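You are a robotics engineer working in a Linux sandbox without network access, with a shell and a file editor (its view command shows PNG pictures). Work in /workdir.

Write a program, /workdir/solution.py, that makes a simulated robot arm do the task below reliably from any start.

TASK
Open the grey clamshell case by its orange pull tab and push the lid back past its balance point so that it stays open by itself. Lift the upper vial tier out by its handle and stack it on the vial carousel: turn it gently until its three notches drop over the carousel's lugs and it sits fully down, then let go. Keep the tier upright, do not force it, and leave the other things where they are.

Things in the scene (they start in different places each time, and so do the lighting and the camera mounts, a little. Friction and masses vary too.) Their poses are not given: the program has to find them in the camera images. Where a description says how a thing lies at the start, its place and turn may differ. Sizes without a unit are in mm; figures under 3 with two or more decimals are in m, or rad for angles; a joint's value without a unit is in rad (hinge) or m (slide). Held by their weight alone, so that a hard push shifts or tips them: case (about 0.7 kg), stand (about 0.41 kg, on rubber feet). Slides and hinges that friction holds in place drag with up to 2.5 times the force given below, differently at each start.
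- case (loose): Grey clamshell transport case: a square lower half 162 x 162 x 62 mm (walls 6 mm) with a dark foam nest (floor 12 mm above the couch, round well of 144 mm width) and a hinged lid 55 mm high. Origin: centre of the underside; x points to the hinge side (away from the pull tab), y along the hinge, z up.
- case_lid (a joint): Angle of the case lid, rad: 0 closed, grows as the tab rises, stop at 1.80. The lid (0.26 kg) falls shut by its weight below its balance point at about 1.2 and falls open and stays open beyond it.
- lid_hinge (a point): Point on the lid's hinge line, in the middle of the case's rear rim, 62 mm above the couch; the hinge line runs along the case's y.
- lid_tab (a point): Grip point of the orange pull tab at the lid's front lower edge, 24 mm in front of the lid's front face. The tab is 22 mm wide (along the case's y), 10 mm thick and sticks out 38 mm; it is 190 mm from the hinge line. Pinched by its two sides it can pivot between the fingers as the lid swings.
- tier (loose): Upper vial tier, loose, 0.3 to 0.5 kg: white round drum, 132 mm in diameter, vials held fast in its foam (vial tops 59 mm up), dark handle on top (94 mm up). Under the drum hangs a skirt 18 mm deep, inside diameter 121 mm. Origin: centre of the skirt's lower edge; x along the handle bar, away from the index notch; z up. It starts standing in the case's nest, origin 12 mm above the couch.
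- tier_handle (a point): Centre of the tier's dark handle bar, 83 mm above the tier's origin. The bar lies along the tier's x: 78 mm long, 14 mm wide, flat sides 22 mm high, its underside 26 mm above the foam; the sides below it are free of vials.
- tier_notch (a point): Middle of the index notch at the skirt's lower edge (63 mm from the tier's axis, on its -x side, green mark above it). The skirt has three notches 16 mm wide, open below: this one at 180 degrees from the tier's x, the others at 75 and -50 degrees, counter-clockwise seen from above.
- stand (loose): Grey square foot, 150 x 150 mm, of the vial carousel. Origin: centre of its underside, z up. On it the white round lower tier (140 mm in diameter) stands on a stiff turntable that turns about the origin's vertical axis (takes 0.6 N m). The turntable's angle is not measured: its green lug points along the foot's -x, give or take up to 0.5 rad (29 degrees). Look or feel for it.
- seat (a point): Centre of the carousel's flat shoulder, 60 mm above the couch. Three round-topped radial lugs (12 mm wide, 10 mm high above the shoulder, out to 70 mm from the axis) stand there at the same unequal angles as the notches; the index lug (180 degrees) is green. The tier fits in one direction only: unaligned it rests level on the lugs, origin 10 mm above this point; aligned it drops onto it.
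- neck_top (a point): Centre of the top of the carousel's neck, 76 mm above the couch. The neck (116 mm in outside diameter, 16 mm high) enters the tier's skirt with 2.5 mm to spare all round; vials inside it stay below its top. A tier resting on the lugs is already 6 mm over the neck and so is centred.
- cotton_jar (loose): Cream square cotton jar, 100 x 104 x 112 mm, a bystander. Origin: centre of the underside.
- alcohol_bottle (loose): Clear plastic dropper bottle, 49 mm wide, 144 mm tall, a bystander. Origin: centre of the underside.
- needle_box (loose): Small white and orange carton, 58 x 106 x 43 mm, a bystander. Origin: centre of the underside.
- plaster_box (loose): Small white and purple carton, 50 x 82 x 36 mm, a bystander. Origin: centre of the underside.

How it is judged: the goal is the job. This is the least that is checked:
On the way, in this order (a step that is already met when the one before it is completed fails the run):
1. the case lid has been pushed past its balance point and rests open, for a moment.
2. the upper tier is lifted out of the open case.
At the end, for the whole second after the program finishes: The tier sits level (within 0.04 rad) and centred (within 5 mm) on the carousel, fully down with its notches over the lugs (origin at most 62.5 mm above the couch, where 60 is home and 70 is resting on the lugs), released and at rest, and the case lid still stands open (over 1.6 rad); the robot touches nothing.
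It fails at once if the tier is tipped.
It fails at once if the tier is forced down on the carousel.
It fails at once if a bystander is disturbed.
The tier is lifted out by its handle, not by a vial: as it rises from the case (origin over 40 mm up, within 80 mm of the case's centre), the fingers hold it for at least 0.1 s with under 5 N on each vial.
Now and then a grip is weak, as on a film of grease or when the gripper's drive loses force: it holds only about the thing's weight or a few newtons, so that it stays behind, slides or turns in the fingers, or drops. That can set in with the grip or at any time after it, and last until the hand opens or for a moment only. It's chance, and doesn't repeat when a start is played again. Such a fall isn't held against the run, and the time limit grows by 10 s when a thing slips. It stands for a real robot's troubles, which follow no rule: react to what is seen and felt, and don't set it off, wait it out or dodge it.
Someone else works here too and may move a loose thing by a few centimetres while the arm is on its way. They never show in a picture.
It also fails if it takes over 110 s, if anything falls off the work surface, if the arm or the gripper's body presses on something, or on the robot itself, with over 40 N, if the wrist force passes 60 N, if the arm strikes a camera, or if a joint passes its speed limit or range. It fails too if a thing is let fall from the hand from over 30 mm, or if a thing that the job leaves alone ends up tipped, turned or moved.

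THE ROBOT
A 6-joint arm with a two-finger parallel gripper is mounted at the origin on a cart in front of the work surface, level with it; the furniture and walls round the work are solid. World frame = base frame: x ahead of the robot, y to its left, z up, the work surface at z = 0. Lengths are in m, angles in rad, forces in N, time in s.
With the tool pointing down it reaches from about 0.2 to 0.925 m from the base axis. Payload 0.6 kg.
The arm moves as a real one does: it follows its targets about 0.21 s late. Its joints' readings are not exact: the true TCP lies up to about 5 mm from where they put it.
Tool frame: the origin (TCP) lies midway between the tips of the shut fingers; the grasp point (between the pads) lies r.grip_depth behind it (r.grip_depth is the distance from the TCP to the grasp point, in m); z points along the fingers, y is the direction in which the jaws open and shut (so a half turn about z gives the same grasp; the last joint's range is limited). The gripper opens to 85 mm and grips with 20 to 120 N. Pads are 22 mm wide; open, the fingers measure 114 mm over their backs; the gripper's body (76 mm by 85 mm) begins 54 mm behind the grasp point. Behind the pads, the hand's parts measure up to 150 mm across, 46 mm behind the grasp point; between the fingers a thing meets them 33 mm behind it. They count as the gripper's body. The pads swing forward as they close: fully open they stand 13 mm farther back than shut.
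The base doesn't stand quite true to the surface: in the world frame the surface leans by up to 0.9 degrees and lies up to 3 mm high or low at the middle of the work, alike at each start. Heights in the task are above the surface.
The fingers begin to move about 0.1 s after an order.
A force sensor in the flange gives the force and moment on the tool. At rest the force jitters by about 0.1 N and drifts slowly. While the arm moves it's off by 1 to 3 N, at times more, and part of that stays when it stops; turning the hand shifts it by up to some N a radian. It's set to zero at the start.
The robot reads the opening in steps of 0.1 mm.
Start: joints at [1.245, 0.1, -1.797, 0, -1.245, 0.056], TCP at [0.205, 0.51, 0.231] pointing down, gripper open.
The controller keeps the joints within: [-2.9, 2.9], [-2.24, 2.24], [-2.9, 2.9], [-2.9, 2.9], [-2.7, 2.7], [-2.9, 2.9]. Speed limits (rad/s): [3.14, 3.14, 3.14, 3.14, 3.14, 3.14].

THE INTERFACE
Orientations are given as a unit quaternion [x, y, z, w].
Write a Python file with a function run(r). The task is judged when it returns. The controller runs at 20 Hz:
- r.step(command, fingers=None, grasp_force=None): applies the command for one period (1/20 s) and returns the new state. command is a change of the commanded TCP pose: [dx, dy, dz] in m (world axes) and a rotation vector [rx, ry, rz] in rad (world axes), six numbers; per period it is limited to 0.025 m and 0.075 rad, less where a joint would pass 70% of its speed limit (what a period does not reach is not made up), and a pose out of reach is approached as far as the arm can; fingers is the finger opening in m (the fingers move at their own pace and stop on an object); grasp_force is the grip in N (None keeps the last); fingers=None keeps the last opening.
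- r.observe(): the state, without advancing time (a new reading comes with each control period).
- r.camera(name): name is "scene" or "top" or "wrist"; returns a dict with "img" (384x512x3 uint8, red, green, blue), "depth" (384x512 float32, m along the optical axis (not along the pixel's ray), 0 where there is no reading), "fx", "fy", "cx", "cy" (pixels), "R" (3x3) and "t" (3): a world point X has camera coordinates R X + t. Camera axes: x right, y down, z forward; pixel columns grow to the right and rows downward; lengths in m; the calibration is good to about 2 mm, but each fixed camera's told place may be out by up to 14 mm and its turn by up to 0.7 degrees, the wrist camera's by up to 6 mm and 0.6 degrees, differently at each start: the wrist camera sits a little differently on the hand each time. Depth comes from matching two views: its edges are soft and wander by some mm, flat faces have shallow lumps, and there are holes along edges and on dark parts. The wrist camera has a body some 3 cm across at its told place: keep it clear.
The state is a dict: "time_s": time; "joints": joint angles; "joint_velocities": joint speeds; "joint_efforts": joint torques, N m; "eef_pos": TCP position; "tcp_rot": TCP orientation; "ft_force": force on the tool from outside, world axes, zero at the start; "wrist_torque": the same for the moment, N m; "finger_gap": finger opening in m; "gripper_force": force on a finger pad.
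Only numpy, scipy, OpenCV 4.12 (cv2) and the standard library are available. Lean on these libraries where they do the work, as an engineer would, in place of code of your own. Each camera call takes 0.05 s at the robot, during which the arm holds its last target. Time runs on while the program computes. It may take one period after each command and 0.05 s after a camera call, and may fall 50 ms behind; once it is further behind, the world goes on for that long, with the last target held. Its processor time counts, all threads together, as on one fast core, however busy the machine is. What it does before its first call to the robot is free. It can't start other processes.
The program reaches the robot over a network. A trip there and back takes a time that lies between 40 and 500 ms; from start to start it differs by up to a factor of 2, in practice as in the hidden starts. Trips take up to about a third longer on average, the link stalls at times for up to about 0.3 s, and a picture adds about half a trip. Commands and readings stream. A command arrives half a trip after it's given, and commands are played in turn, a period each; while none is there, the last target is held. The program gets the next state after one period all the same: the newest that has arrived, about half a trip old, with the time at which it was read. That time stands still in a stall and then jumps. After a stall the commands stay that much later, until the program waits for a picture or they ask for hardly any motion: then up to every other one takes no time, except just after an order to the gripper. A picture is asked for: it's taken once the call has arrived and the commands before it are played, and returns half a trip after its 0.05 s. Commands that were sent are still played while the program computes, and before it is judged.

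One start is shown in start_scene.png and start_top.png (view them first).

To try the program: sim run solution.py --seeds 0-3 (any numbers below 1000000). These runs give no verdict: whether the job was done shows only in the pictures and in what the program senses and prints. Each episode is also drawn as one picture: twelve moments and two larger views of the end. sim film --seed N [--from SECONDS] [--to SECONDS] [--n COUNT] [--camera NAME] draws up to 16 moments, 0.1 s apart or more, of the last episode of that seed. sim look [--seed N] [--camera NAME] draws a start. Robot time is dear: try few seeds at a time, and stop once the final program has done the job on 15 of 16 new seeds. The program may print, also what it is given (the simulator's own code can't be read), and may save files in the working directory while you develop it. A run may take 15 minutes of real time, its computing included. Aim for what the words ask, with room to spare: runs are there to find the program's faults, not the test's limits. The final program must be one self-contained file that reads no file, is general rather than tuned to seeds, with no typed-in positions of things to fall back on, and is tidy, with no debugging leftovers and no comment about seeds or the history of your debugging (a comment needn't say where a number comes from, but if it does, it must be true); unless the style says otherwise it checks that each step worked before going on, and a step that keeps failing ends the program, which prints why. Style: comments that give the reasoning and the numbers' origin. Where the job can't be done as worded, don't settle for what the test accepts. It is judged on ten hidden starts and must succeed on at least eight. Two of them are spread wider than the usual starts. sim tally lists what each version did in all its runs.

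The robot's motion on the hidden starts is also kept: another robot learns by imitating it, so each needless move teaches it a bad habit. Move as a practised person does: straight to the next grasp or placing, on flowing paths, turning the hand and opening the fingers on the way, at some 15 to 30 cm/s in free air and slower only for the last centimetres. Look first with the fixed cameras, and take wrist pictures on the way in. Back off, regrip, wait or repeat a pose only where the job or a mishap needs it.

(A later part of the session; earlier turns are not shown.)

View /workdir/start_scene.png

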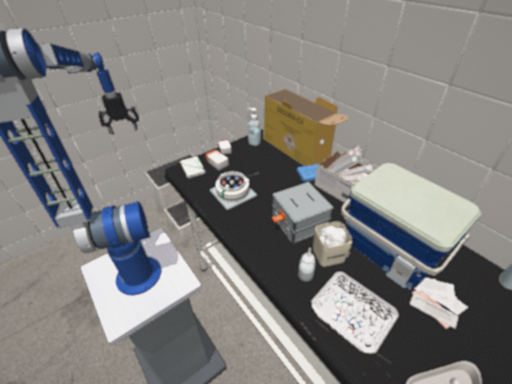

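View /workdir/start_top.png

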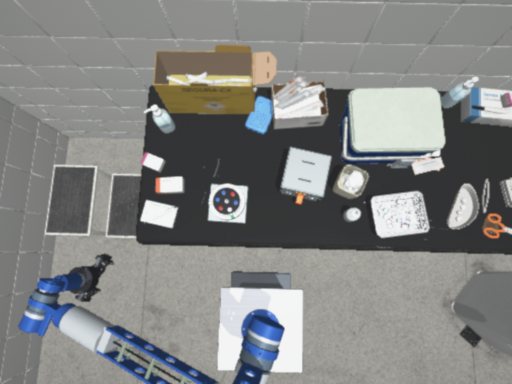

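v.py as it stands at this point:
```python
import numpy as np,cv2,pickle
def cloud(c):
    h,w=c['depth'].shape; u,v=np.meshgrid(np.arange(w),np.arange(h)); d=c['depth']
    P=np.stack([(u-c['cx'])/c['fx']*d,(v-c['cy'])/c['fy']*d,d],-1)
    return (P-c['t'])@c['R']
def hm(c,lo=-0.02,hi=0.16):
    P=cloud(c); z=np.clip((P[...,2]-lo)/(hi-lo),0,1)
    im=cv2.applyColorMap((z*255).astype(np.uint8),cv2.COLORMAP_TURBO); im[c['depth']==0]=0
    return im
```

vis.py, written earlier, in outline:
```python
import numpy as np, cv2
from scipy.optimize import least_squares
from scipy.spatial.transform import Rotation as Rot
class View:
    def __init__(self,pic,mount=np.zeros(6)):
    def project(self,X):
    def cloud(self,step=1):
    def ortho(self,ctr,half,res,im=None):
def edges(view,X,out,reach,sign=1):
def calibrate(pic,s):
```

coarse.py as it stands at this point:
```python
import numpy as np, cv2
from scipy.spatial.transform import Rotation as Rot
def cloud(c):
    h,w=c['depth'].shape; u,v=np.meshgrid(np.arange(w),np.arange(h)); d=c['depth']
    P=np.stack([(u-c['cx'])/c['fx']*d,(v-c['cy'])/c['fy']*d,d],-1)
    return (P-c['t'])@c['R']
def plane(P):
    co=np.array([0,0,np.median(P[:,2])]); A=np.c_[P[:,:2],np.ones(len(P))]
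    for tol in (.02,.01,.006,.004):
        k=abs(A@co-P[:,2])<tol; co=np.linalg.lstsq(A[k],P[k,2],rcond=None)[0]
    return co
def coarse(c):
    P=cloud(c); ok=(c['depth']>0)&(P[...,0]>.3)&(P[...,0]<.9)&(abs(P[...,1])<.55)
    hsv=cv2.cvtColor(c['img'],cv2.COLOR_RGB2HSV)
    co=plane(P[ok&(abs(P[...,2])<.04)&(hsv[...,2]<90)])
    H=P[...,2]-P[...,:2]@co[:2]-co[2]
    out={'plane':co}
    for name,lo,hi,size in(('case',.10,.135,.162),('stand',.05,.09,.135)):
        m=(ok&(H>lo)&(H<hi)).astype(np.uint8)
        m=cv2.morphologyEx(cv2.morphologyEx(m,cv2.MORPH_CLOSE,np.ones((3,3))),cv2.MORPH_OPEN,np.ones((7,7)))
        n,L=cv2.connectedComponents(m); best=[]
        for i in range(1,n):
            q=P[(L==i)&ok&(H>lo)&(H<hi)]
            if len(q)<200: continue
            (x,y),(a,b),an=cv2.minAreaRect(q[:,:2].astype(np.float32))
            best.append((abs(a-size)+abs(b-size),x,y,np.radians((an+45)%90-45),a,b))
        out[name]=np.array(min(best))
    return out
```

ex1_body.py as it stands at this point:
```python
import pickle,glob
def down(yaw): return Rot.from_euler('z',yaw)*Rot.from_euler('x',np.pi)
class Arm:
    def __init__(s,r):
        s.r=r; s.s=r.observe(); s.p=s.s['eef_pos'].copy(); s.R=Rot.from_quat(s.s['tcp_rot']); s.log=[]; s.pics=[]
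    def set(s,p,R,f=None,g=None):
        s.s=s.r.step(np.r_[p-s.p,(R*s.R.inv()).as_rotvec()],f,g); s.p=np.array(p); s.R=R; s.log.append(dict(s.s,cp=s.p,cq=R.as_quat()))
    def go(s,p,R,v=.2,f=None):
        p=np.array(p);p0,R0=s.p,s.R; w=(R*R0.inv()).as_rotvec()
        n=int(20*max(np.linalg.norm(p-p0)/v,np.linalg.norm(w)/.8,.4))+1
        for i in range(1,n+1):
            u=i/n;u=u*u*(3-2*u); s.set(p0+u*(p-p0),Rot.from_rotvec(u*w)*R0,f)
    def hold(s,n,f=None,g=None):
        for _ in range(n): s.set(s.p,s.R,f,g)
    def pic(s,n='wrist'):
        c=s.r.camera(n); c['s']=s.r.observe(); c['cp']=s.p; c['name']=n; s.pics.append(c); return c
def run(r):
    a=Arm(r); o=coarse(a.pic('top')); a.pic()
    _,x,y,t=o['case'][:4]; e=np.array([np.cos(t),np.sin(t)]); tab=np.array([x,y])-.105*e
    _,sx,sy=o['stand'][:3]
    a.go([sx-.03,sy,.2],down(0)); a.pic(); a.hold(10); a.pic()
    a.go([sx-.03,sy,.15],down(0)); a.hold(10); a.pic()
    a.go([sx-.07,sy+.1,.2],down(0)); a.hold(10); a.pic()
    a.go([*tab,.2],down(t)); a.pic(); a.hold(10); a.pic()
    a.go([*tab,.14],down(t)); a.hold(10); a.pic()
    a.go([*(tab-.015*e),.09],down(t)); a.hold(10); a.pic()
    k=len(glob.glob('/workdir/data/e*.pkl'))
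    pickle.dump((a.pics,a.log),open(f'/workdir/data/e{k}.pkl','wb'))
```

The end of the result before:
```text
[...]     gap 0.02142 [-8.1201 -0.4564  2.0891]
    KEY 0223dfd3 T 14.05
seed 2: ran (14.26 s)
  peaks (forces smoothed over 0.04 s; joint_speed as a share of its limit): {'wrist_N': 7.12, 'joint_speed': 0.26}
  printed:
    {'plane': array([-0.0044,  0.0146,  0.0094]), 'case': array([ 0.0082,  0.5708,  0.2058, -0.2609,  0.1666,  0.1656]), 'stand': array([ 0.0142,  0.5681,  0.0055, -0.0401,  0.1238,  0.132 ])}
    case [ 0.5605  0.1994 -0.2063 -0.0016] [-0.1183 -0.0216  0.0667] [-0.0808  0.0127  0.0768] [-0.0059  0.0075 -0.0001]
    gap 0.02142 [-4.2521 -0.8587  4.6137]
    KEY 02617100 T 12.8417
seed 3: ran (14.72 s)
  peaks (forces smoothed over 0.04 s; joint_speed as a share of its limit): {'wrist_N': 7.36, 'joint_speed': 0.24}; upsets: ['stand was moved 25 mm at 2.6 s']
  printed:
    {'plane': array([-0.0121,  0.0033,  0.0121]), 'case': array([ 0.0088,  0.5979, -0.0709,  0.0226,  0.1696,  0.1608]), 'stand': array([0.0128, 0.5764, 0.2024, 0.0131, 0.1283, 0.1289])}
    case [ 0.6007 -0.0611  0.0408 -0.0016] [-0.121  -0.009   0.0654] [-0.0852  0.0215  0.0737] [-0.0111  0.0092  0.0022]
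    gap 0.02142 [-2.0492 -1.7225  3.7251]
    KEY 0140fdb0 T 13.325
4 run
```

```bash
cd /workdir; python3 - <<'E'
from v import *
np.set_printoptions(precision=3,suppress=True,linewidth=170)
A=[]
for k in range(4):
    pics,log=pickle.load(open(f'data/s{k}.pkl','rb'))
    A.append(np.hstack([pics[i]['img'][...,::-1] for i in (3,4,5,8)]))
    if k in(0,2):
      for s in log[pics[3]['i']:pics[4]['i']:3]: print(round(s['time_s'],2),s['eef_pos']*1000,s['ft_force'].round(1),s['wrist_torque'].round(2),round(s['finger_gap']*1000,1),round(s['gripper_force'],1))
cv2.imwrite('a.png',np.vstack(A))
E
```

View /workdir/a.png

```bash
cd /workdir; ls -t pics | head -4; cp pics/$(ls -t pics | grep _0.png| head -1) b.png
```

View /workdir/b.png

```text
4.68 [456.753 145.746  54.2  ] [ 5.4 -6.7  2.8] [-0.19 -0.01 -0.11] 60.0 0.0
4.84 [456.894 145.835  54.02 ] [ 5.7 -6.3  2.6] [-0.16 -0.   -0.12] 60.0 0.0
4.99 [456.818 145.78   53.782] [ 5.9 -6.6  2.4] [-0.17 -0.01 -0.13] 55.3 0.0
5.14 [456.738 145.699  53.588] [ 5.6 -6.5  2.2] [-0.17 -0.02 -0.13] 33.1 0.0
5.29 [456.806 145.726  53.616] [ 4.1 -6.1  6.2] [-0.07  0.05 -0.08] 21.4 24.6
5.44 [456.813 145.733  53.627] [ 3.9 -6.   6.3] [-0.06  0.06 -0.06] 21.4 24.6
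5.57 [456.803 145.727  53.612] [ 4.1 -6.2  6.1] [-0.07  0.07 -0.07] 21.4 24.6
5.74 [456.818 145.733  53.626] [ 4.3 -6.   6.2] [-0.06  0.06 -0.06] 21.4 24.6
5.87 [456.805 145.73   53.615] [ 4.2 -6.   6.2] [-0.08  0.05 -0.05] 21.4 24.6
6.03 [456.091 145.21   54.882] [ 7.5 -5.3  0.3] [ 0.12 -0.17  0.03] 21.4 23.9
6.19 [455.977 144.78   61.722] [ 7.  -6.1 -1.5] [ 0.02  0.27 -0.  ] 21.4 23.8
6.34 [457.448 144.601  72.883] [ 5.5 -6.6 -1.4] [-0.08  0.45 -0.02] 21.4 23.9
6.48 [460.218 144.472  86.499] [ 5.1 -6.8 -1.4] [-0.12  0.44 -0.04] 21.4 24.0
6.62 [464.471 144.242 101.754] [ 6.1 -6.5 -1.7] [-0.11  0.29 -0.05] 21.4 24.0
6.79 [472.099 143.765 122.12 ] [ 6.8 -6.8 -2.6] [-0.08  0.23 -0.06] 21.4 24.0
6.94 [481.972 143.122 142.245] [ 6.8 -6.4 -2.4] [-0.13  0.22 -0.1 ] 21.4 24.1
7.09 [494.752 142.256 161.901] [ 6.3 -6.  -2.7] [-0.12  0.2  -0.11] 21.4 24.2
7.23 [509.522 141.274 179.349] [ 7.  -5.6 -4. ] [-0.13  0.19 -0.12] 21.4 24.2
7.39 [528.825 140.017 196.851] [ 6.4 -6.3 -3. ] [-0.15  0.17 -0.11] 21.4 24.2
7.54 [549.17  138.74  210.712] [ 6.7 -5.9 -5.3] [-0.14  0.17 -0.1 ] 21.4 24.2
7.68 [569.453 137.46  220.937] [ 5.3 -6.9 -5.4] [-0.13  0.17 -0.1 ] 21.4 24.3
7.83 [591.183 136.167 228.64 ] [ 6.1 -6.2 -5.8] [-0.06  0.19 -0.07] 21.4 24.3
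7.99 [613.397 135.019 233.573] [ 4.5 -7.  -6.6] [-0.02  0.23 -0.06] 21.4 24.4
8.12 [630.703 134.135 235.419] [ 4.5 -6.  -6.4] [ 0.05  0.26 -0.06] 21.4 24.3
8.29 [649.709 133.09  235.591] [ 5.4 -6.3 -6.8] [ 0.04  0.27 -0.07] 21.4 24.2
8.44 [664.132 132.297 235.325] [ 4.2 -6.6 -4.4] [ 0.    0.24 -0.07] 21.4 24.4
8.58 [674.962 131.787 235.106] [ 4.8 -6.2 -2.6] [-0.01  0.27 -0.05] 21.4 24.7
8.72 [681.588 131.448 234.805] [ 5.2 -6.6  0.2] [-0.06  0.25 -0.08] 21.4 25.0
8.88 [684.209 131.315 234.566] [ 4.7 -6.7  1.9] [-0.08  0.28 -0.08] 21.4 25.2
9.03 [684.715 131.288 234.511] [ 4.9 -7.4  3.8] [-0.12  0.22 -0.07] 21.4 25.3
9.18 [684.844 131.364 233.527] [ 5.8 -6.5  0.4] [-0.21 -0.2  -0.08] 37.2 0.0
9.33 [684.809 131.41  233.136] [ 5.9 -6.4  0.3] [-0.22 -0.2  -0.06] 50.0 0.0
4.66 [460.297 220.937  55.857] [-2.4 -0.8  0.7] [ 0.03  0.17 -0.03] 60.0 0.0
4.8 [460.276 220.935  55.628] [-2.2 -0.8  0.5] [ 0.03  0.18 -0.02] 60.0 0.0
4.96 [460.193 220.828  55.386] [-2.4 -0.9  0.2] [ 0.06  0.18 -0.02] 60.0 0.0
5.1 [460.161 220.753  55.26 ] [-2.  -1.   0.2] [ 0.05  0.16 -0.03] 40.6 0.0
5.25 [460.178 220.668  55.268] [-4.  -0.1  5. ] [ 0.1   0.26 -0.04] 21.4 24.1
5.38 [460.186 220.681  55.274] [-4.3 -0.9  4.6] [ 0.02  0.28 -0.06] 21.4 24.0
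5.54 [460.182 220.672  55.266] [-4.5 -0.8  4.8] [-0.01  0.3  -0.06] 21.4 24.0
5.67 [460.18  220.678  55.27 ] [-4.4 -1.1  4.9] [-0.03  0.3  -0.06] 21.4 24.0
5.83 [460.185 220.679  55.265] [-4.5 -1.   5.2] [-0.03  0.32 -0.08] 21.4 24.1
5.99 [459.929 220.43   55.615] [-0.7 -0.4 -1.3] [ 0.16 -0.05  0.01] 21.4 23.3
6.15 [459.723 220.021  60.841] [-1.1  0.3 -3.6] [0.34 0.39 0.14] 21.4 23.2
6.3 [460.666 219.665  70.693] [-0.5 -1.3 -4. ] [0.23 0.44 0.12] 21.4 23.2
6.45 [462.958 219.258  84.218] [-1.5 -1.2 -3.2] [0.17 0.48 0.07] 21.4 23.3
6.6 [467.033 218.534 100.553] [-1.8 -2.2 -4.3] [0.15 0.42 0.06] 21.4 23.3
6.74 [472.745 217.32  117.704] [-0.1 -0.8 -4.4] [0.18 0.37 0.03] 21.4 23.3
6.9 [481.816 215.299 138.094] [-1.4 -1.3 -4.2] [0.21 0.37 0.03] 21.4 23.3
7.05 [493.476 212.744 158.387] [-1.4 -0.8 -4.8] [ 0.13  0.34 -0.02] 21.4 23.3
7.19 [507.166 209.736 176.363] [-0.9 -1.2 -5. ] [ 0.12  0.34 -0.04] 21.4 23.3
7.33 [523.254 206.214 192.696] [-1.9 -0.9 -6.1] [ 0.14  0.32 -0.04] 21.4 23.3
7.47 [541.351 202.291 206.92 ] [-1.6 -2.1 -5.5] [ 0.12  0.3  -0.03] 21.4 23.3
7.64 [564.314 197.341 220.271] [-1.6 -1.7 -6.2] [ 0.13  0.3  -0.03] 21.4 23.3
7.78 [583.186 193.209 228.092] [-2.9 -0.7 -7.4] [ 0.1   0.32 -0.04] 21.4 23.3
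7.93 [605.364 188.646 234.314] [-3.5 -1.7 -6.7] [ 0.21  0.35 -0.03] 21.4 23.3
8.08 [625.059 184.611 237.307] [-3.5 -0.5 -6.3] [ 0.25  0.37 -0.02] 21.4 23.2
8.23 [642.643 180.985 238.047] [-4.  -0.7 -6.7] [ 0.29  0.4  -0.05] 21.4 23.0
8.4 [659.021 177.56  237.272] [-3.1 -0.6 -6.9] [ 0.28  0.4  -0.  ] 21.4 23.0
8.55 [671.458 175.136 236.933] [-2.8 -0.8 -5.8] [ 0.22  0.24 -0.02] 21.4 23.2
8.7 [678.961 173.7   236.63 ] [-3.5 -1.3 -3. ] [ 0.19  0.46 -0.03] 21.4 23.4
8.84 [682.085 173.038 236.407] [-3.6 -1.5 -1. ] [ 0.16  0.49 -0.02] 21.4 23.5
8.99 [682.793 172.914 236.334] [-3.7 -1.5 -0.4] [ 0.12  0.45 -0.04] 21.4 23.6
9.15 [683.379 173.026 236.337] [-2.1 -1.4 -0. ] [ 0.01 -0.04 -0.02] 33.4 0.0
9.29 [683.433 173.038 236.087] [-2.3 -1.4 -0.3] [ 0.01 -0.   -0.03] 49.9 0.0
```

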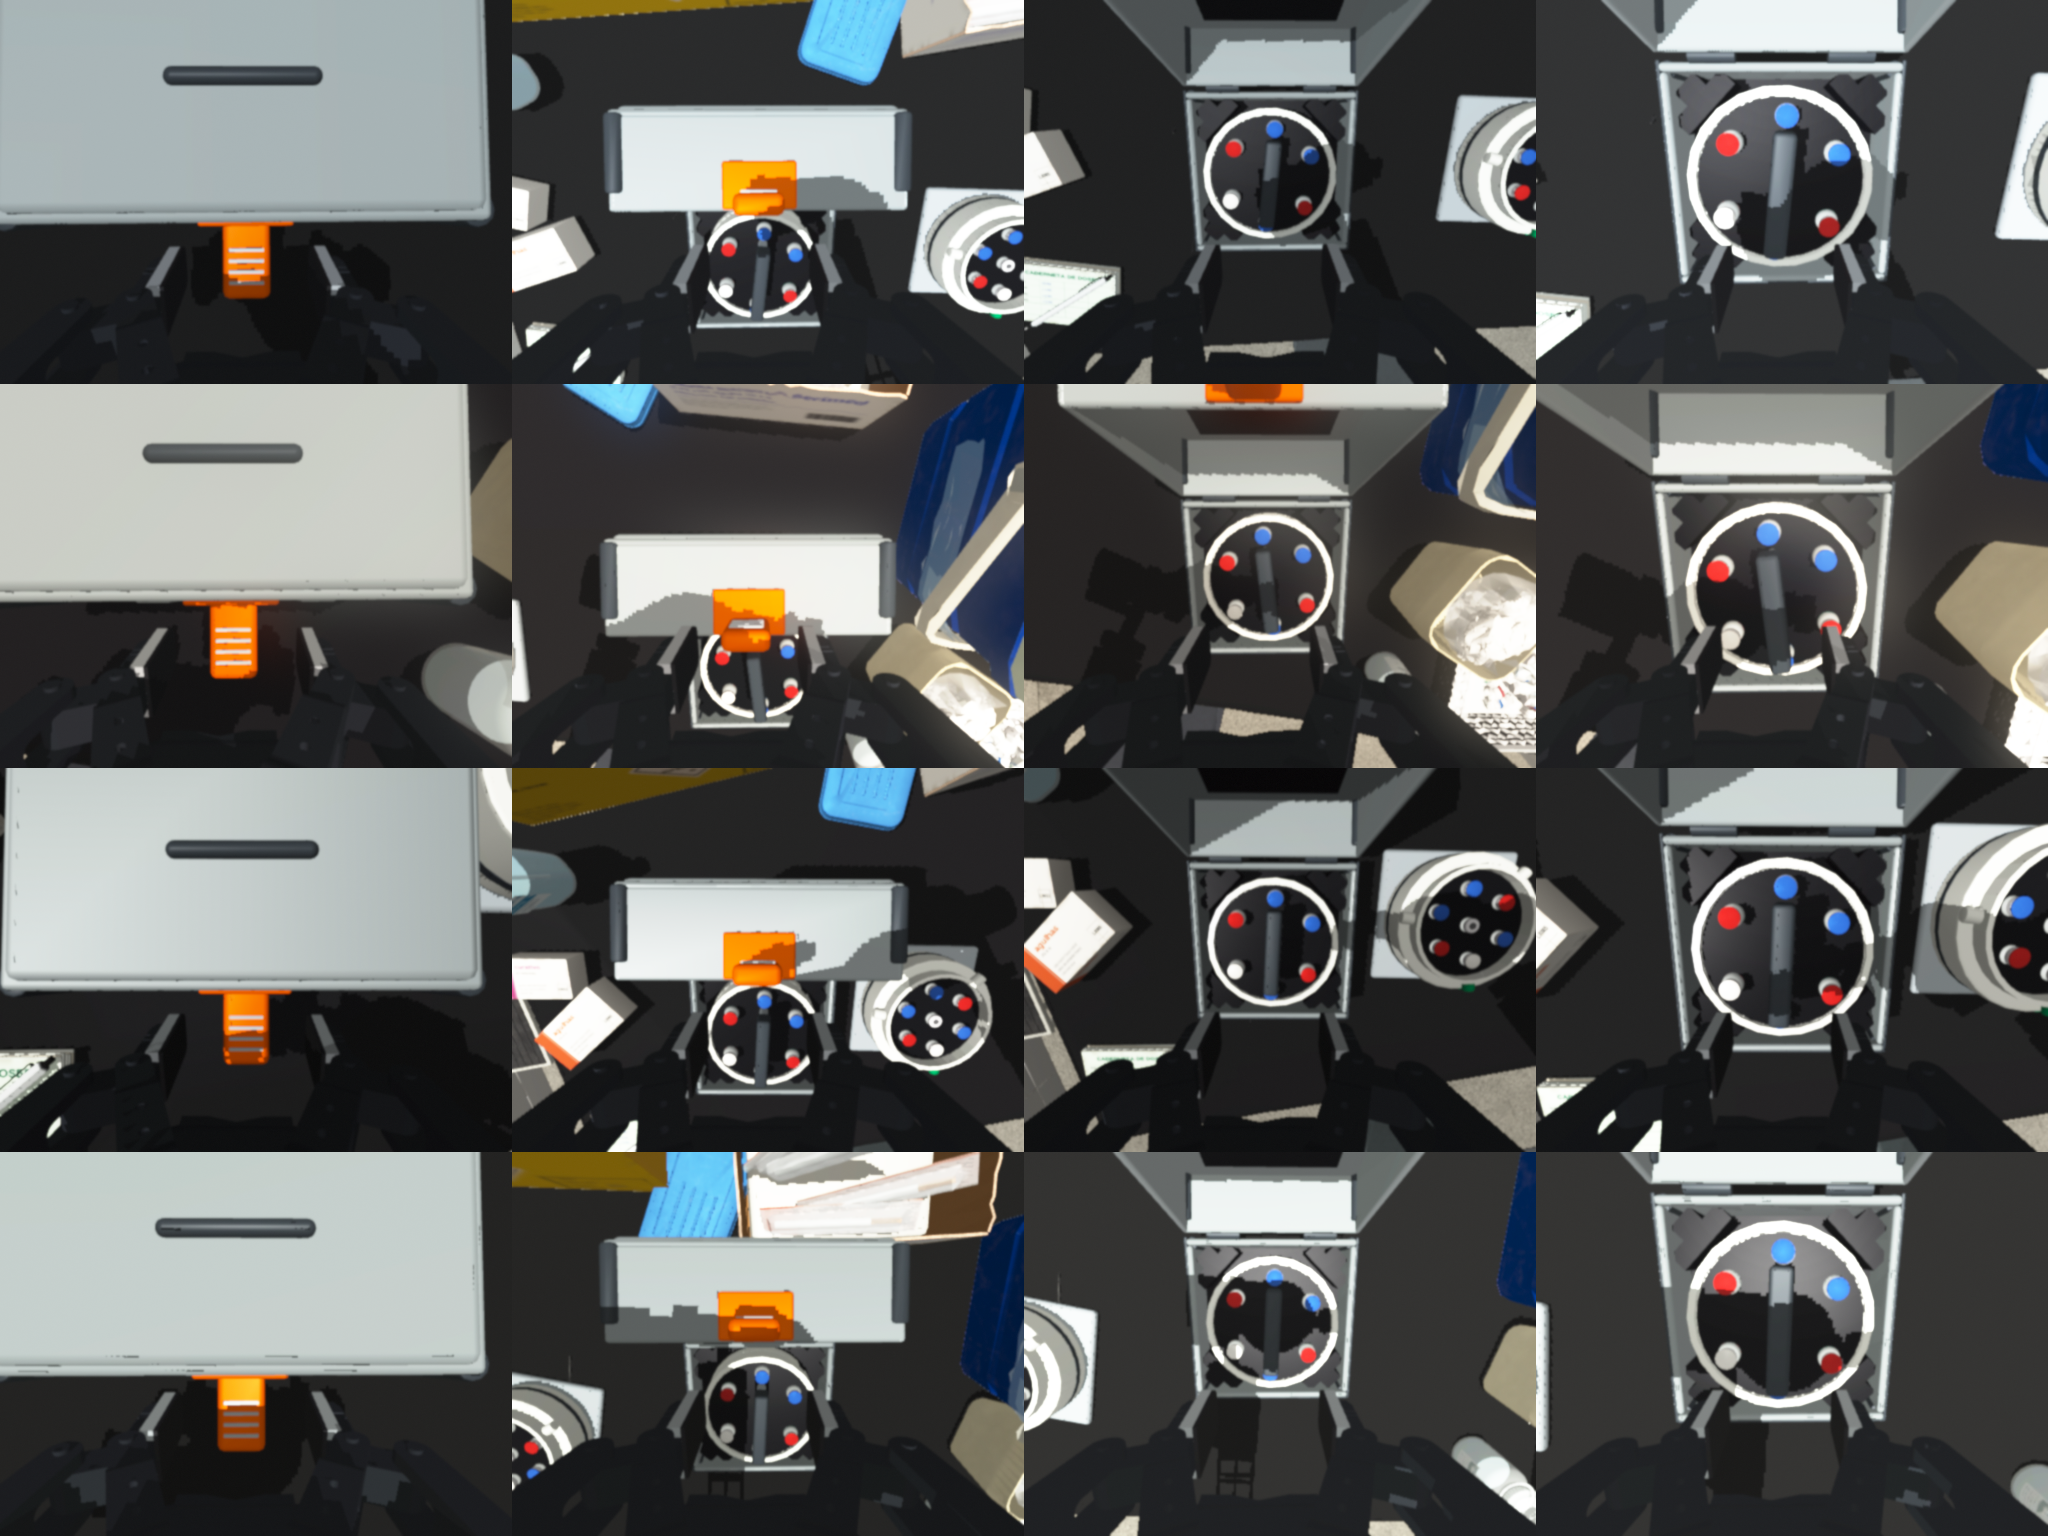

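```text
film_14_3.png
film_14_2.png
film_14_1.png
film_14_0.png
```

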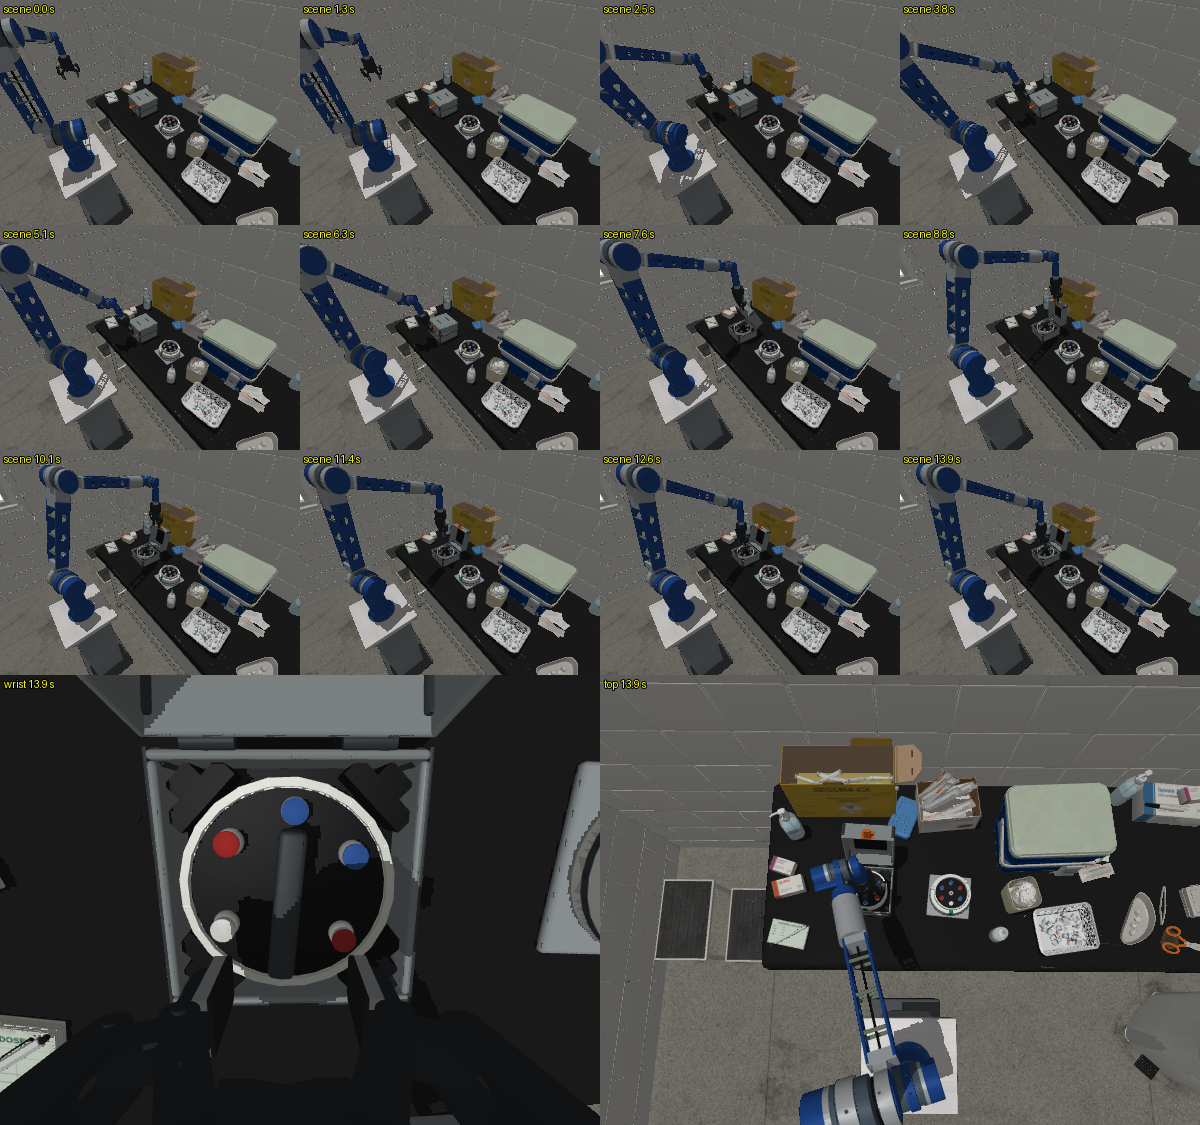

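```bash
cd /workdir; python3 - <<'E'
from vis import *
from coarse import plane
import pickle
np.set_printoptions(precision=4,suppress=True,linewidth=170)
def caps(v,co):
    P=v.cloud(); H=P[...,2]-P[...,:2]@co[:2]-co[2]
    r,g,b=np.moveaxis(v.rgb.astype(float),-1,0); out=[]
    for n,m in (('B',(b>1.6*r+8)&(b>1.25*g)),('R',(r>2*g+5)&(r>2*b)),('G',(g>1.5*r+5)&(g>1.15*b))):
        N,L,st,ce=cv2.connectedComponentsWithStats(m.astype(np.uint8))
        for i in range(1,N):
            h=np.nanmedian(H[L==i])
            if 40<st[i,4]<1500 and .05<h<.08: out.append((n,ce[i],h,st[i,4]))
    return out
def onz(v,u,h,co):
    d=np.r_[(u-v.c)/v.f,1]@v.R; n=np.r_[-co[:2],1]; return v.eye+d*(co[2]+h-v.eye@n)/(d@n)
A=[]
for k in range(4):
    pics,log=pickle.load(open(f'data/s{k}.pkl','rb'))
    m=calibrate(pics[1],pics[1]['s'])
    if k==3: print([ (s['time_s'],s['eef_pos']) for s in log if abs(s['time_s']-2.6)<.05])
    row=[]
    for i in (8,5,4):
        v=View(pics[i],m); P=v.cloud(); ok=np.isfinite(P[...,2])
        co=plane(P[ok&(abs(P[...,2])<.015)&(v.grey<70)]); H=P[...,2]-P[...,:2]@co[:2]-co[2]
        ctr=pics[8]['s']['eef_pos'][:2]; near=np.linalg.norm(P[...,:2]-ctr,axis=-1)
        print(k,i,co,'rim',np.median(H[(near<.07)&(near>.056)&(v.grey>150)]),'handle',np.nanpercentile(H[near<.03],90),'foam',np.nanpercentile(H[near<.04],20))
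        print('   ',[(n,(onz(v,u,.071,co)[:2]*1000).round(1).tolist(),round(h*1000,1)) for n,u,h,a in caps(v,co) if np.linalg.norm(onz(v,u,.071,co)[:2]-ctr)<.07])
        row.append(v.ortho(np.r_[ctr,co@np.r_[ctr,1]+.071],.09,.0004)[...,::-1])
    A.append(np.vstack(row))
cv2.imwrite('a.png',np.hstack(A))
for k in (0,1):
    pics,log=pickle.load(open(f'data/e{k}.pkl','rb'))
    print([ (s['time_s'],s['eef_pos']) for s in log if abs(s['time_s']-(2.2,5.7)[k])<.05])
    m=calibrate(pics[1],pics[1]['s'])
    for c in pics[2:6]:
        v=View(c,m); P=v.cloud(); ok=np.isfinite(P[...,2])
        co=plane(P[ok&(abs(P[...,2])<.015)&(v.grey<70)])
        C=caps(v,co); X=np.array([onz(v,u,.071 if n!='G' else .068,co)[:2] for n,u,h,a in C])
        from scipy.optimize import least_squares
        Y=X[[c[0]!='G' for c in C]][:5]
        o=least_squares(lambda p:np.linalg.norm(Y-p[:2],axis=1)-p[2],[*Y.mean(0),.035]).x
        print(o,[(c[0],round(1000*np.linalg.norm(x-o[:2]),1),round(np.degrees(np.arctan2(*(x-o[:2])[::-1])),1),round(c[2]*1000,1)) for c,x in zip(C,X)].__repr__().replace('np.float64',''))
E
```

View /workdir/a.png

```text
0 8 [-0.0098  0.0094 -0.0001] rim 0.061936984165570974 handle 0.221311981722462 foam 0.06480721367969063
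    [('B', [628.1, 133.0], np.float64(75.1)), ('B', [600.3, 99.0], np.float64(75.1)), ('R', [612.2, 174.3], np.float64(75.0)), ('R', [548.0, 107.8], np.float64(75.2))]
0 5 [-0.0092  0.0093 -0.0007] rim 0.06148147273433109 handle 0.304771078840608 foam 0.08664852902131136
    [('B', [628.1, 133.2], np.float64(74.5)), ('B', [600.6, 99.2], np.float64(74.8)), ('R', [612.3, 174.1], np.float64(74.9)), ('R', [548.4, 107.7], np.float64(74.9))]
0 4 [-0.0101  0.009  -0.0005] rim 0.06116951136823265 handle 0.10627953986395614 foam 0.05909530791593355
    [('B', [626.5, 133.3], np.float64(74.3)), ('B', [598.9, 99.4], np.float64(74.5)), ('R', [610.5, 173.8], np.float64(74.4)), ('R', [547.9, 108.3], np.float64(74.4))]
1 8 [-0.0132  0.0079  0.0008] rim 0.06136795355010402 handle 0.2215157358534806 foam 0.060943982256499614
    [('B', [581.3, -161.3], np.float64(75.1)), ('B', [570.6, -203.9], np.float64(75.0)), ('R', [549.7, -131.1], np.float64(75.0)), ('R', [523.8, -218.3], np.float64(78.6))]
1 5 [-0.0128  0.0078  0.0004] rim 0.06106184153543983 handle 0.3052704094651772 foam 0.10261825600274185
    [('B', [581.2, -161.7], np.float64(74.8)), ('B', [570.6, -204.3], np.float64(73.9)), ('R', [549.6, -131.8], np.float64(74.2)), ('R', [520.1, -218.6], np.float64(74.5))]
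1 4 [-0.0143  0.0072  0.0015] rim 0.06111808468884157 handle 0.10641483828577797 foam 0.05913263584269082
    [('B', [569.1, -204.7], np.float64(74.8)), ('R', [548.3, -132.8], np.float64(74.5)), ('R', [519.1, -218.6], np.float64(74.1))]
2 8 [-0.0065  0.0081 -0.0009] rim 0.0615478214463555 handle 0.22184903624554755 foam 0.060381713479376486
    [('B', [627.5, 184.2], np.float64(74.8)), ('B', [596.5, 153.0], np.float64(74.6)), ('R', [615.6, 226.1], np.float64(74.9)), ('R', [545.6, 166.6], np.float64(74.8))]
2 5 [-0.006   0.0081 -0.0012] rim 0.06123346980091918 handle 0.3060462371508753 foam 0.0971881770010469
    [('B', [627.3, 184.2], np.float64(74.3)), ('B', [596.6, 153.1], np.float64(74.1)), ('B', [531.1, 209.0], np.float64(79.5)), ('R', [615.5, 226.1], np.float64(74.4)), ('R', [546.1, 166.7], np.float64(74.3))]
2 4 [-0.0065  0.0082 -0.0016] rim 0.06120208071760177 handle 0.10600783039539952 foam 0.05909984536380296
    [('B', [626.8, 183.9], np.float64(73.5)), ('B', [596.2, 153.5], np.float64(73.2)), ('R', [614.7, 225.7], np.float64(73.7)), ('R', [546.4, 167.3], np.float64(74.1))]
[(2.5583, array([0.3408, 0.211 , 0.1852])), (2.6083, array([0.3468, 0.1977, 0.1831]))]
3 8 [-0.0112  0.0098  0.0019] rim 0.0625180479426465 handle 0.22337027103615237 foam 0.07217203289039721
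    [('B', [655.0, -97.4], np.float64(74.7)), ('R', [655.6, -22.1], np.float64(74.7)), ('R', [602.4, -96.8], np.float64(74.6))]
3 5 [-0.0115  0.0096  0.0023] rim 0.060951117491342854 handle 0.24541309391209815 foam 0.059875078684376117
    [('B', [654.8, -97.7], np.float64(74.5)), ('B', [578.2, -59.3], np.float64(77.1)), ('R', [655.4, -22.1], np.float64(74.4)), ('R', [602.8, -96.9], np.float64(74.2))]
3 4 [-0.0118  0.0092  0.0024] rim 0.061130226054919655 handle 0.10563610540798994 foam 0.05875695132322155
    [('B', [654.1, -97.8], np.float64(73.6)), ('R', [654.4, -23.0], np.float64(74.1)), ('R', [602.6, -96.7], np.float64(73.8))]
[(2.1583, array([0.3925, 0.3414, 0.2148])), (2.2167, array([0.4049, 0.3301, 0.2137]))]
[0.567  0.2328 0.0362] [('B', (36.3), (-5.1), (70.6)), ('B', (36.0), (54.7), (70.9)), ('B', (36.2), (-124.8), (70.3)), ('R', (36.2), (-64.5), (70.7)), ('R', (36.3), (115.3), (70.9)), ('G', (65.5), (175.6), (67.3))]
[0.567  0.2328 0.0362] [('B', (36.3), (-5.1), (70.9)), ('B', (36.1), (54.6), (71.2)), ('B', (36.2), (-125.0), (71.1)), ('R', (36.0), (-65.1), (70.7)), ('R', (36.2), (115.2), (71.2)), ('R', (295.5), (-105.6), (68.8)), ('G', (65.6), (175.6), (67.0))]
[0.5669 0.2328 0.0361] [('B', (36.2), (-5.0), (71.1)), ('B', (36.0), (54.9), (71.0)), ('B', (36.1), (-124.9), (71.1)), ('R', (35.9), (-65.4), (71.0)), ('R', (36.1), (115.3), (70.7)), ('G', (65.9), (175.8), (67.6))]
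[0.5677 0.2328 0.036 ] [('B', (36.0), (-4.8), (70.7)), ('B', (36.0), (55.3), (70.9)), ('B', (36.0), (-124.8), (70.8)), ('R', (36.0), (-64.9), (70.9)), ('R', (36.0), (115.3), (71.0)), ('G', (65.7), (174.0), (68.1))]
[(5.6667, array([0.5396, 0.0062, 0.1886])), (5.75, array([0.5389, 0.0061, 0.1771]))]
[ 0.5627 -0.0007  0.0362] [('B', (36.3), (-2.8), (70.2)), ('B', (36.1), (56.7), (70.6)), ('B', (36.2), (-123.0), (70.5)), ('R', (36.3), (-63.3), (70.9)), ('R', (36.3), (117.1), (70.6)), ('R', (251.5), (117.5), (62.0)), ('G', (66.1), (176.4), (66.6))]
[ 0.5627 -0.0005  0.0362] [('B', (36.2), (-2.8), (70.8)), ('B', (36.1), (57.1), (70.8)), ('B', (36.1), (-122.9), (71.1)), ('R', (36.2), (-63.6), (70.3)), ('R', (36.2), (117.2), (70.7)), ('R', (251.9), (117.6), (65.2)), ('G', (66.4), (176.6), (67.6))]
[ 0.5788 -0.0094  0.0362] [('B', (36.1), (-2.6), (70.6)), ('B', (36.1), (56.7), (70.8)), ('B', (36.1), (-123.1), (70.8)), ('R', (36.3), (-63.2), (71.1)), ('R', (36.3), (116.9), (71.0)), ('G', (65.8), (176.3), (68.1))]
[ 0.5799 -0.0096  0.0359] [('B', (35.9), (-2.8), (70.6)), ('B', (35.9), (56.8), (70.5)), ('B', (35.9), (-123.2), (70.8)), ('R', (35.8), (-63.2), (70.5)), ('R', (35.8), (117.3), (70.8)), ('R', (263.3), (119.6), (68.2)), ('G', (65.9), (174.8), (67.2))]
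<stdin>:11: RuntimeWarning: All-NaN slice encountered
```

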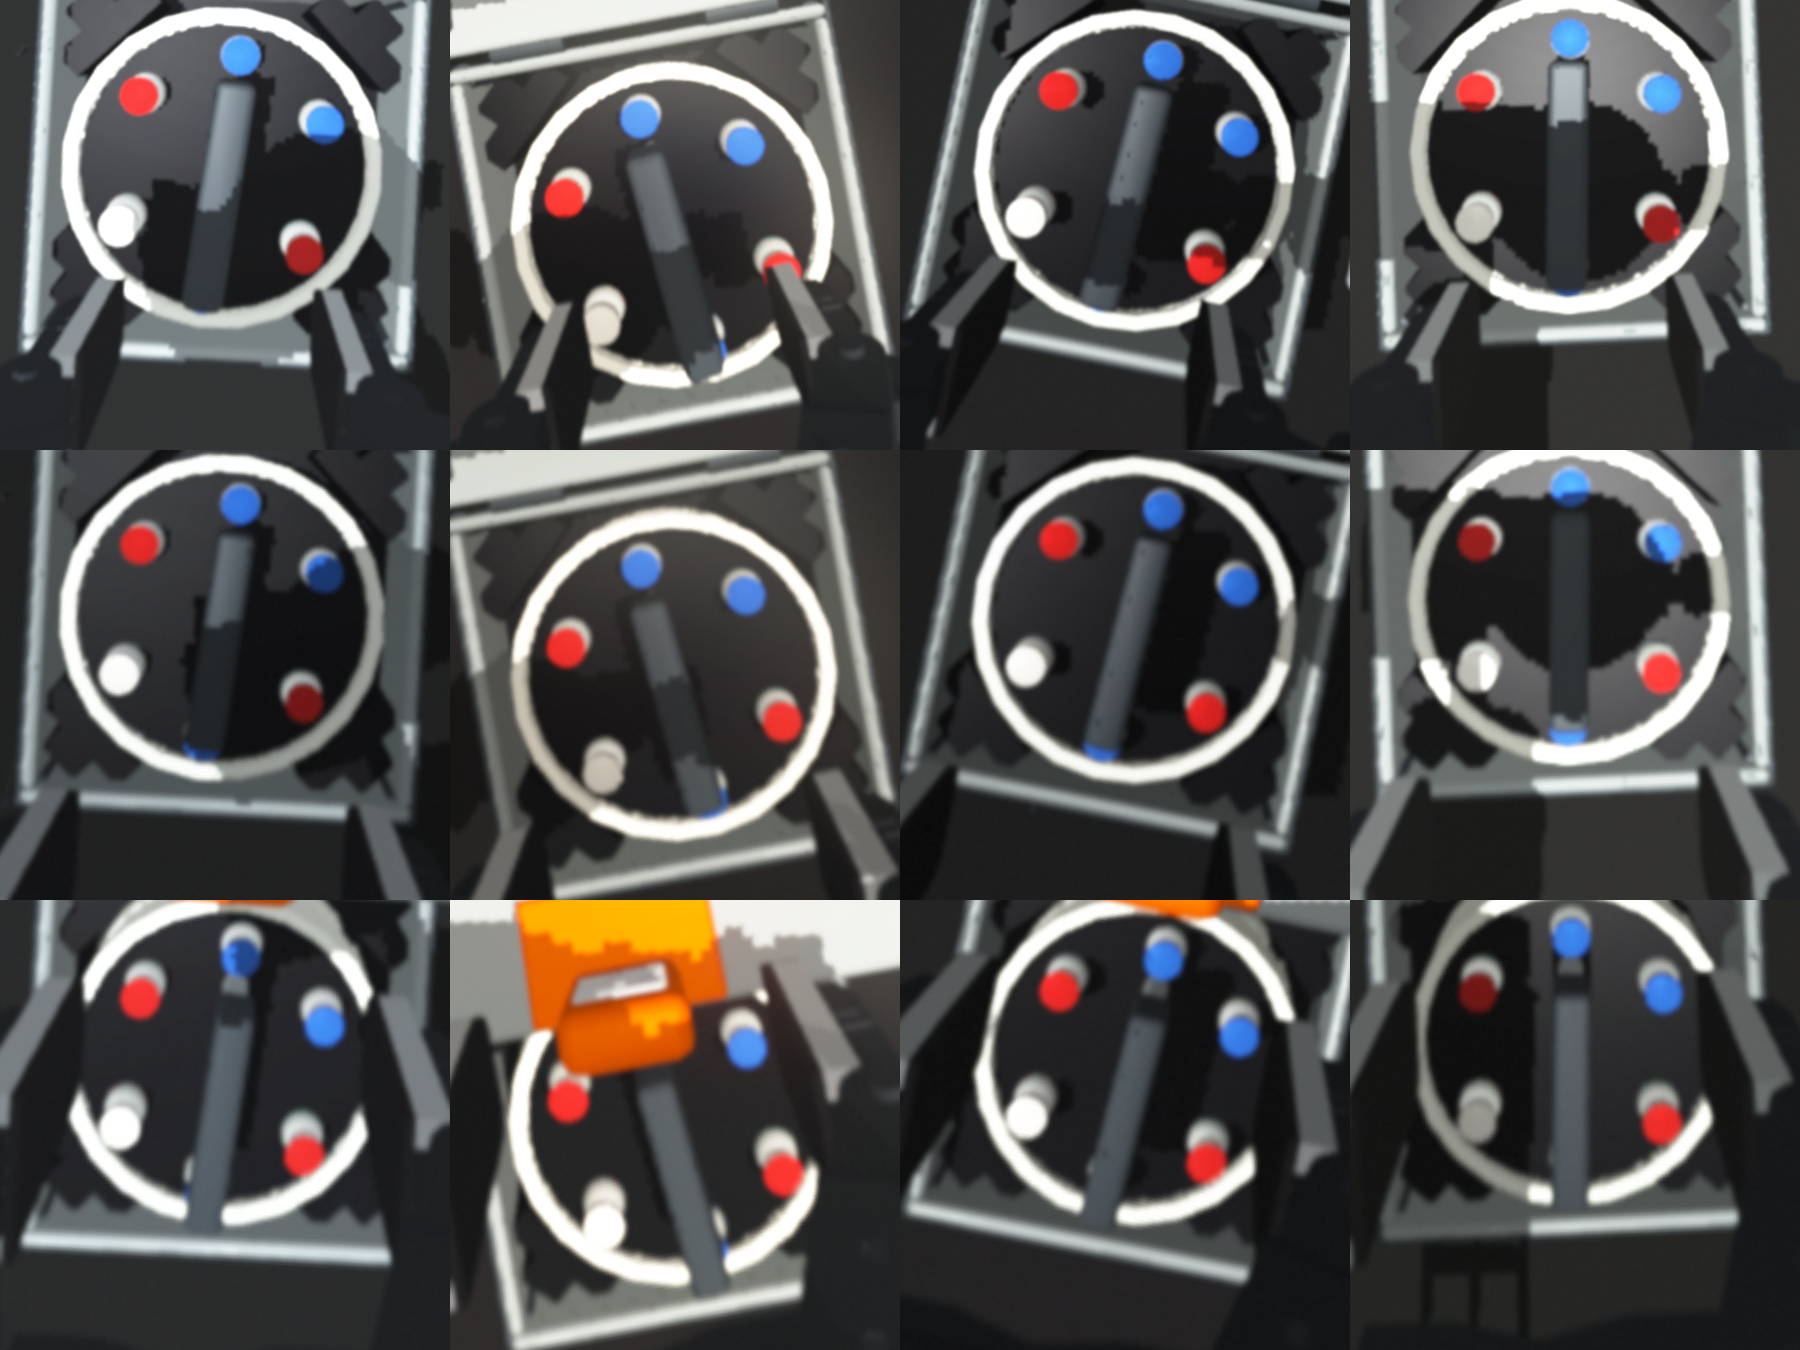

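```bash
cd /workdir; python3 - <<'E' 2>&1 | sed 's/np.float64//g'
from vis import *
from coarse import plane
import pickle
np.set_printoptions(precision=2,suppress=True,linewidth=170)
def onz(v,u,h,co):
    d=np.c_[(u-v.c)/v.f,np.ones(len(u))]@v.R; n=np.r_[-co[:2],1]; return v.eye+d*((co[2]+h-v.eye@n)/(d@n))[:,None]
for k in range(4):
    pics,log=pickle.load(open(f'data/s{k}.pkl','rb'))
    m=calibrate(pics[1],pics[1]['s'])
    for i in (8,5):
        v=View(pics[i],m); P=v.cloud(); ok=np.isfinite(P[...,2])
        co=plane(P[ok&(abs(P[...,2])<.015)&(v.grey<70)]); H=P[...,2]-P[...,:2]@co[:2]-co[2]
        ctr=pics[8]['s']['eef_pos'][:2]; near=np.linalg.norm(P[...,:2]-ctr,axis=-1)
        Q=P[(near<.071)&(near>.054)&(v.grey>100)&(abs(H-.0615)<.003)]
        o=least_squares(lambda p:np.linalg.norm(Q[:,:2]-p[:2],axis=1)-p[2],[*ctr,.063],loss='cauchy',f_scale=.003).x
        a=np.linspace(-np.pi,np.pi,90,endpoint=False); E=np.c_[np.cos(a),np.sin(a),0*a]; T=np.c_[-np.sin(a),np.cos(a),0*a]
        X=np.r_[o[:2],co@np.r_[o[:2],1]+.0615]+.066*E; u,_,s=edges(v,X,(E,T),4,-1); Y=onz(v,u[s>30],.0615,co)
        o=least_squares(lambda p:np.linalg.norm(Y[:,:2]-p[:2],axis=1)-p[2],o,loss='cauchy',f_scale=.0005).x
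        Hn=P[(near<.045)&(abs(H-.106)<.002)][:,:2]; e=np.linalg.svd(Hn-Hn.mean(0),full_matrices=False)[2][0]; e*=np.sign(e[0]); yaw=np.arctan2(e[1],e[0])
        r,g,b=np.moveaxis(v.rgb.astype(float),-1,0); out=[]
        for n,mk in (('B',(b-r>.22*(b+r+25))&(b>g+6)),('R',(r-np.maximum(g,b)>.3*(r+g+25)))):
            N,L,st,ce=cv2.connectedComponentsWithStats(mk.astype(np.uint8))
            for j in range(1,N):
                if 40<st[j,4]<1500:
                    x=onz(v,ce[j][None],.074,co)[0]; d=x[:2]-o[:2]; D=(x@v.R.T+v.t)[2]
                    if np.linalg.norm(d)<.06: out.append((n,round(1e3*np.linalg.norm(d),1),round(np.degrees(np.arctan2(d[1],d[0])-yaw),1),round(st[j,4]*(D/v.f[0])**2*1e6*D/(v.eye[2]-x[2]))))
        print(k,i,o*1e3,out, (plane(Q)-co)[:2]*57)
E
```

```text
0 8 [566.97 139.11  66.37] [('B', (52.1), (-40.6), 199), ('R', (57.2), (46.1), 179), ('R', (35.7), (-110.7), 184)] [0.11 0.07]
0 5 [566.33 139.8   65.96] [('B', (53.1), (-40.6), 202), ('B', (36.4), (173.4), 67), ('R', (57.4), (44.7), 188), ('R', (36.0), (-109.4), 183)] [ 0.34 -0.06]
1 8 [ 536.34 -174.76   67.37] [('B', (47.3), (0.7), 182), ('B', (45.1), (-55.1), 188), ('R', (45.4), (55.8), 202), ('R', (44.2), (-120.6), 68)] [0.05 0.06]
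1 5 [ 536.44 -175.28   67.37] [('B', (47.2), (0.9), 191), ('B', (44.9), (-55.1), 192), ('R', (45.3), (56.5), 206), ('R', (45.4), (-125.1), 205)] [0.08 0.06]
2 8 [565.54 199.53  64.73] [('B', (55.9), (-41.1), 205), ('R', (56.6), (41.8), 188), ('R', (37.6), (-105.0), 194)] [0.13 0.05]
2 5 [565.44 199.79  64.55] [('B', (56.2), (-40.8), 220), ('B', (34.3), (179.9), 76), ('R', (56.6), (42.0), 199), ('R', (37.8), (-104.0), 213)] [ 0.24 -0.06]
3 8 [608.28 -60.72  65.93] [('B', (59.4), (-37.0), 181), ('R', (35.9), (-97.0), 172)] [-1.03  0.09]
3 5 [611.5  -62.08  64.17] [('B', (56.2), (-38.7), 185), ('B', (32.2), (175.5), 77), ('R', (59.3), (42.0), 172), ('R', (35.4), (-102.5), 189)] [0.14 0.14]
```

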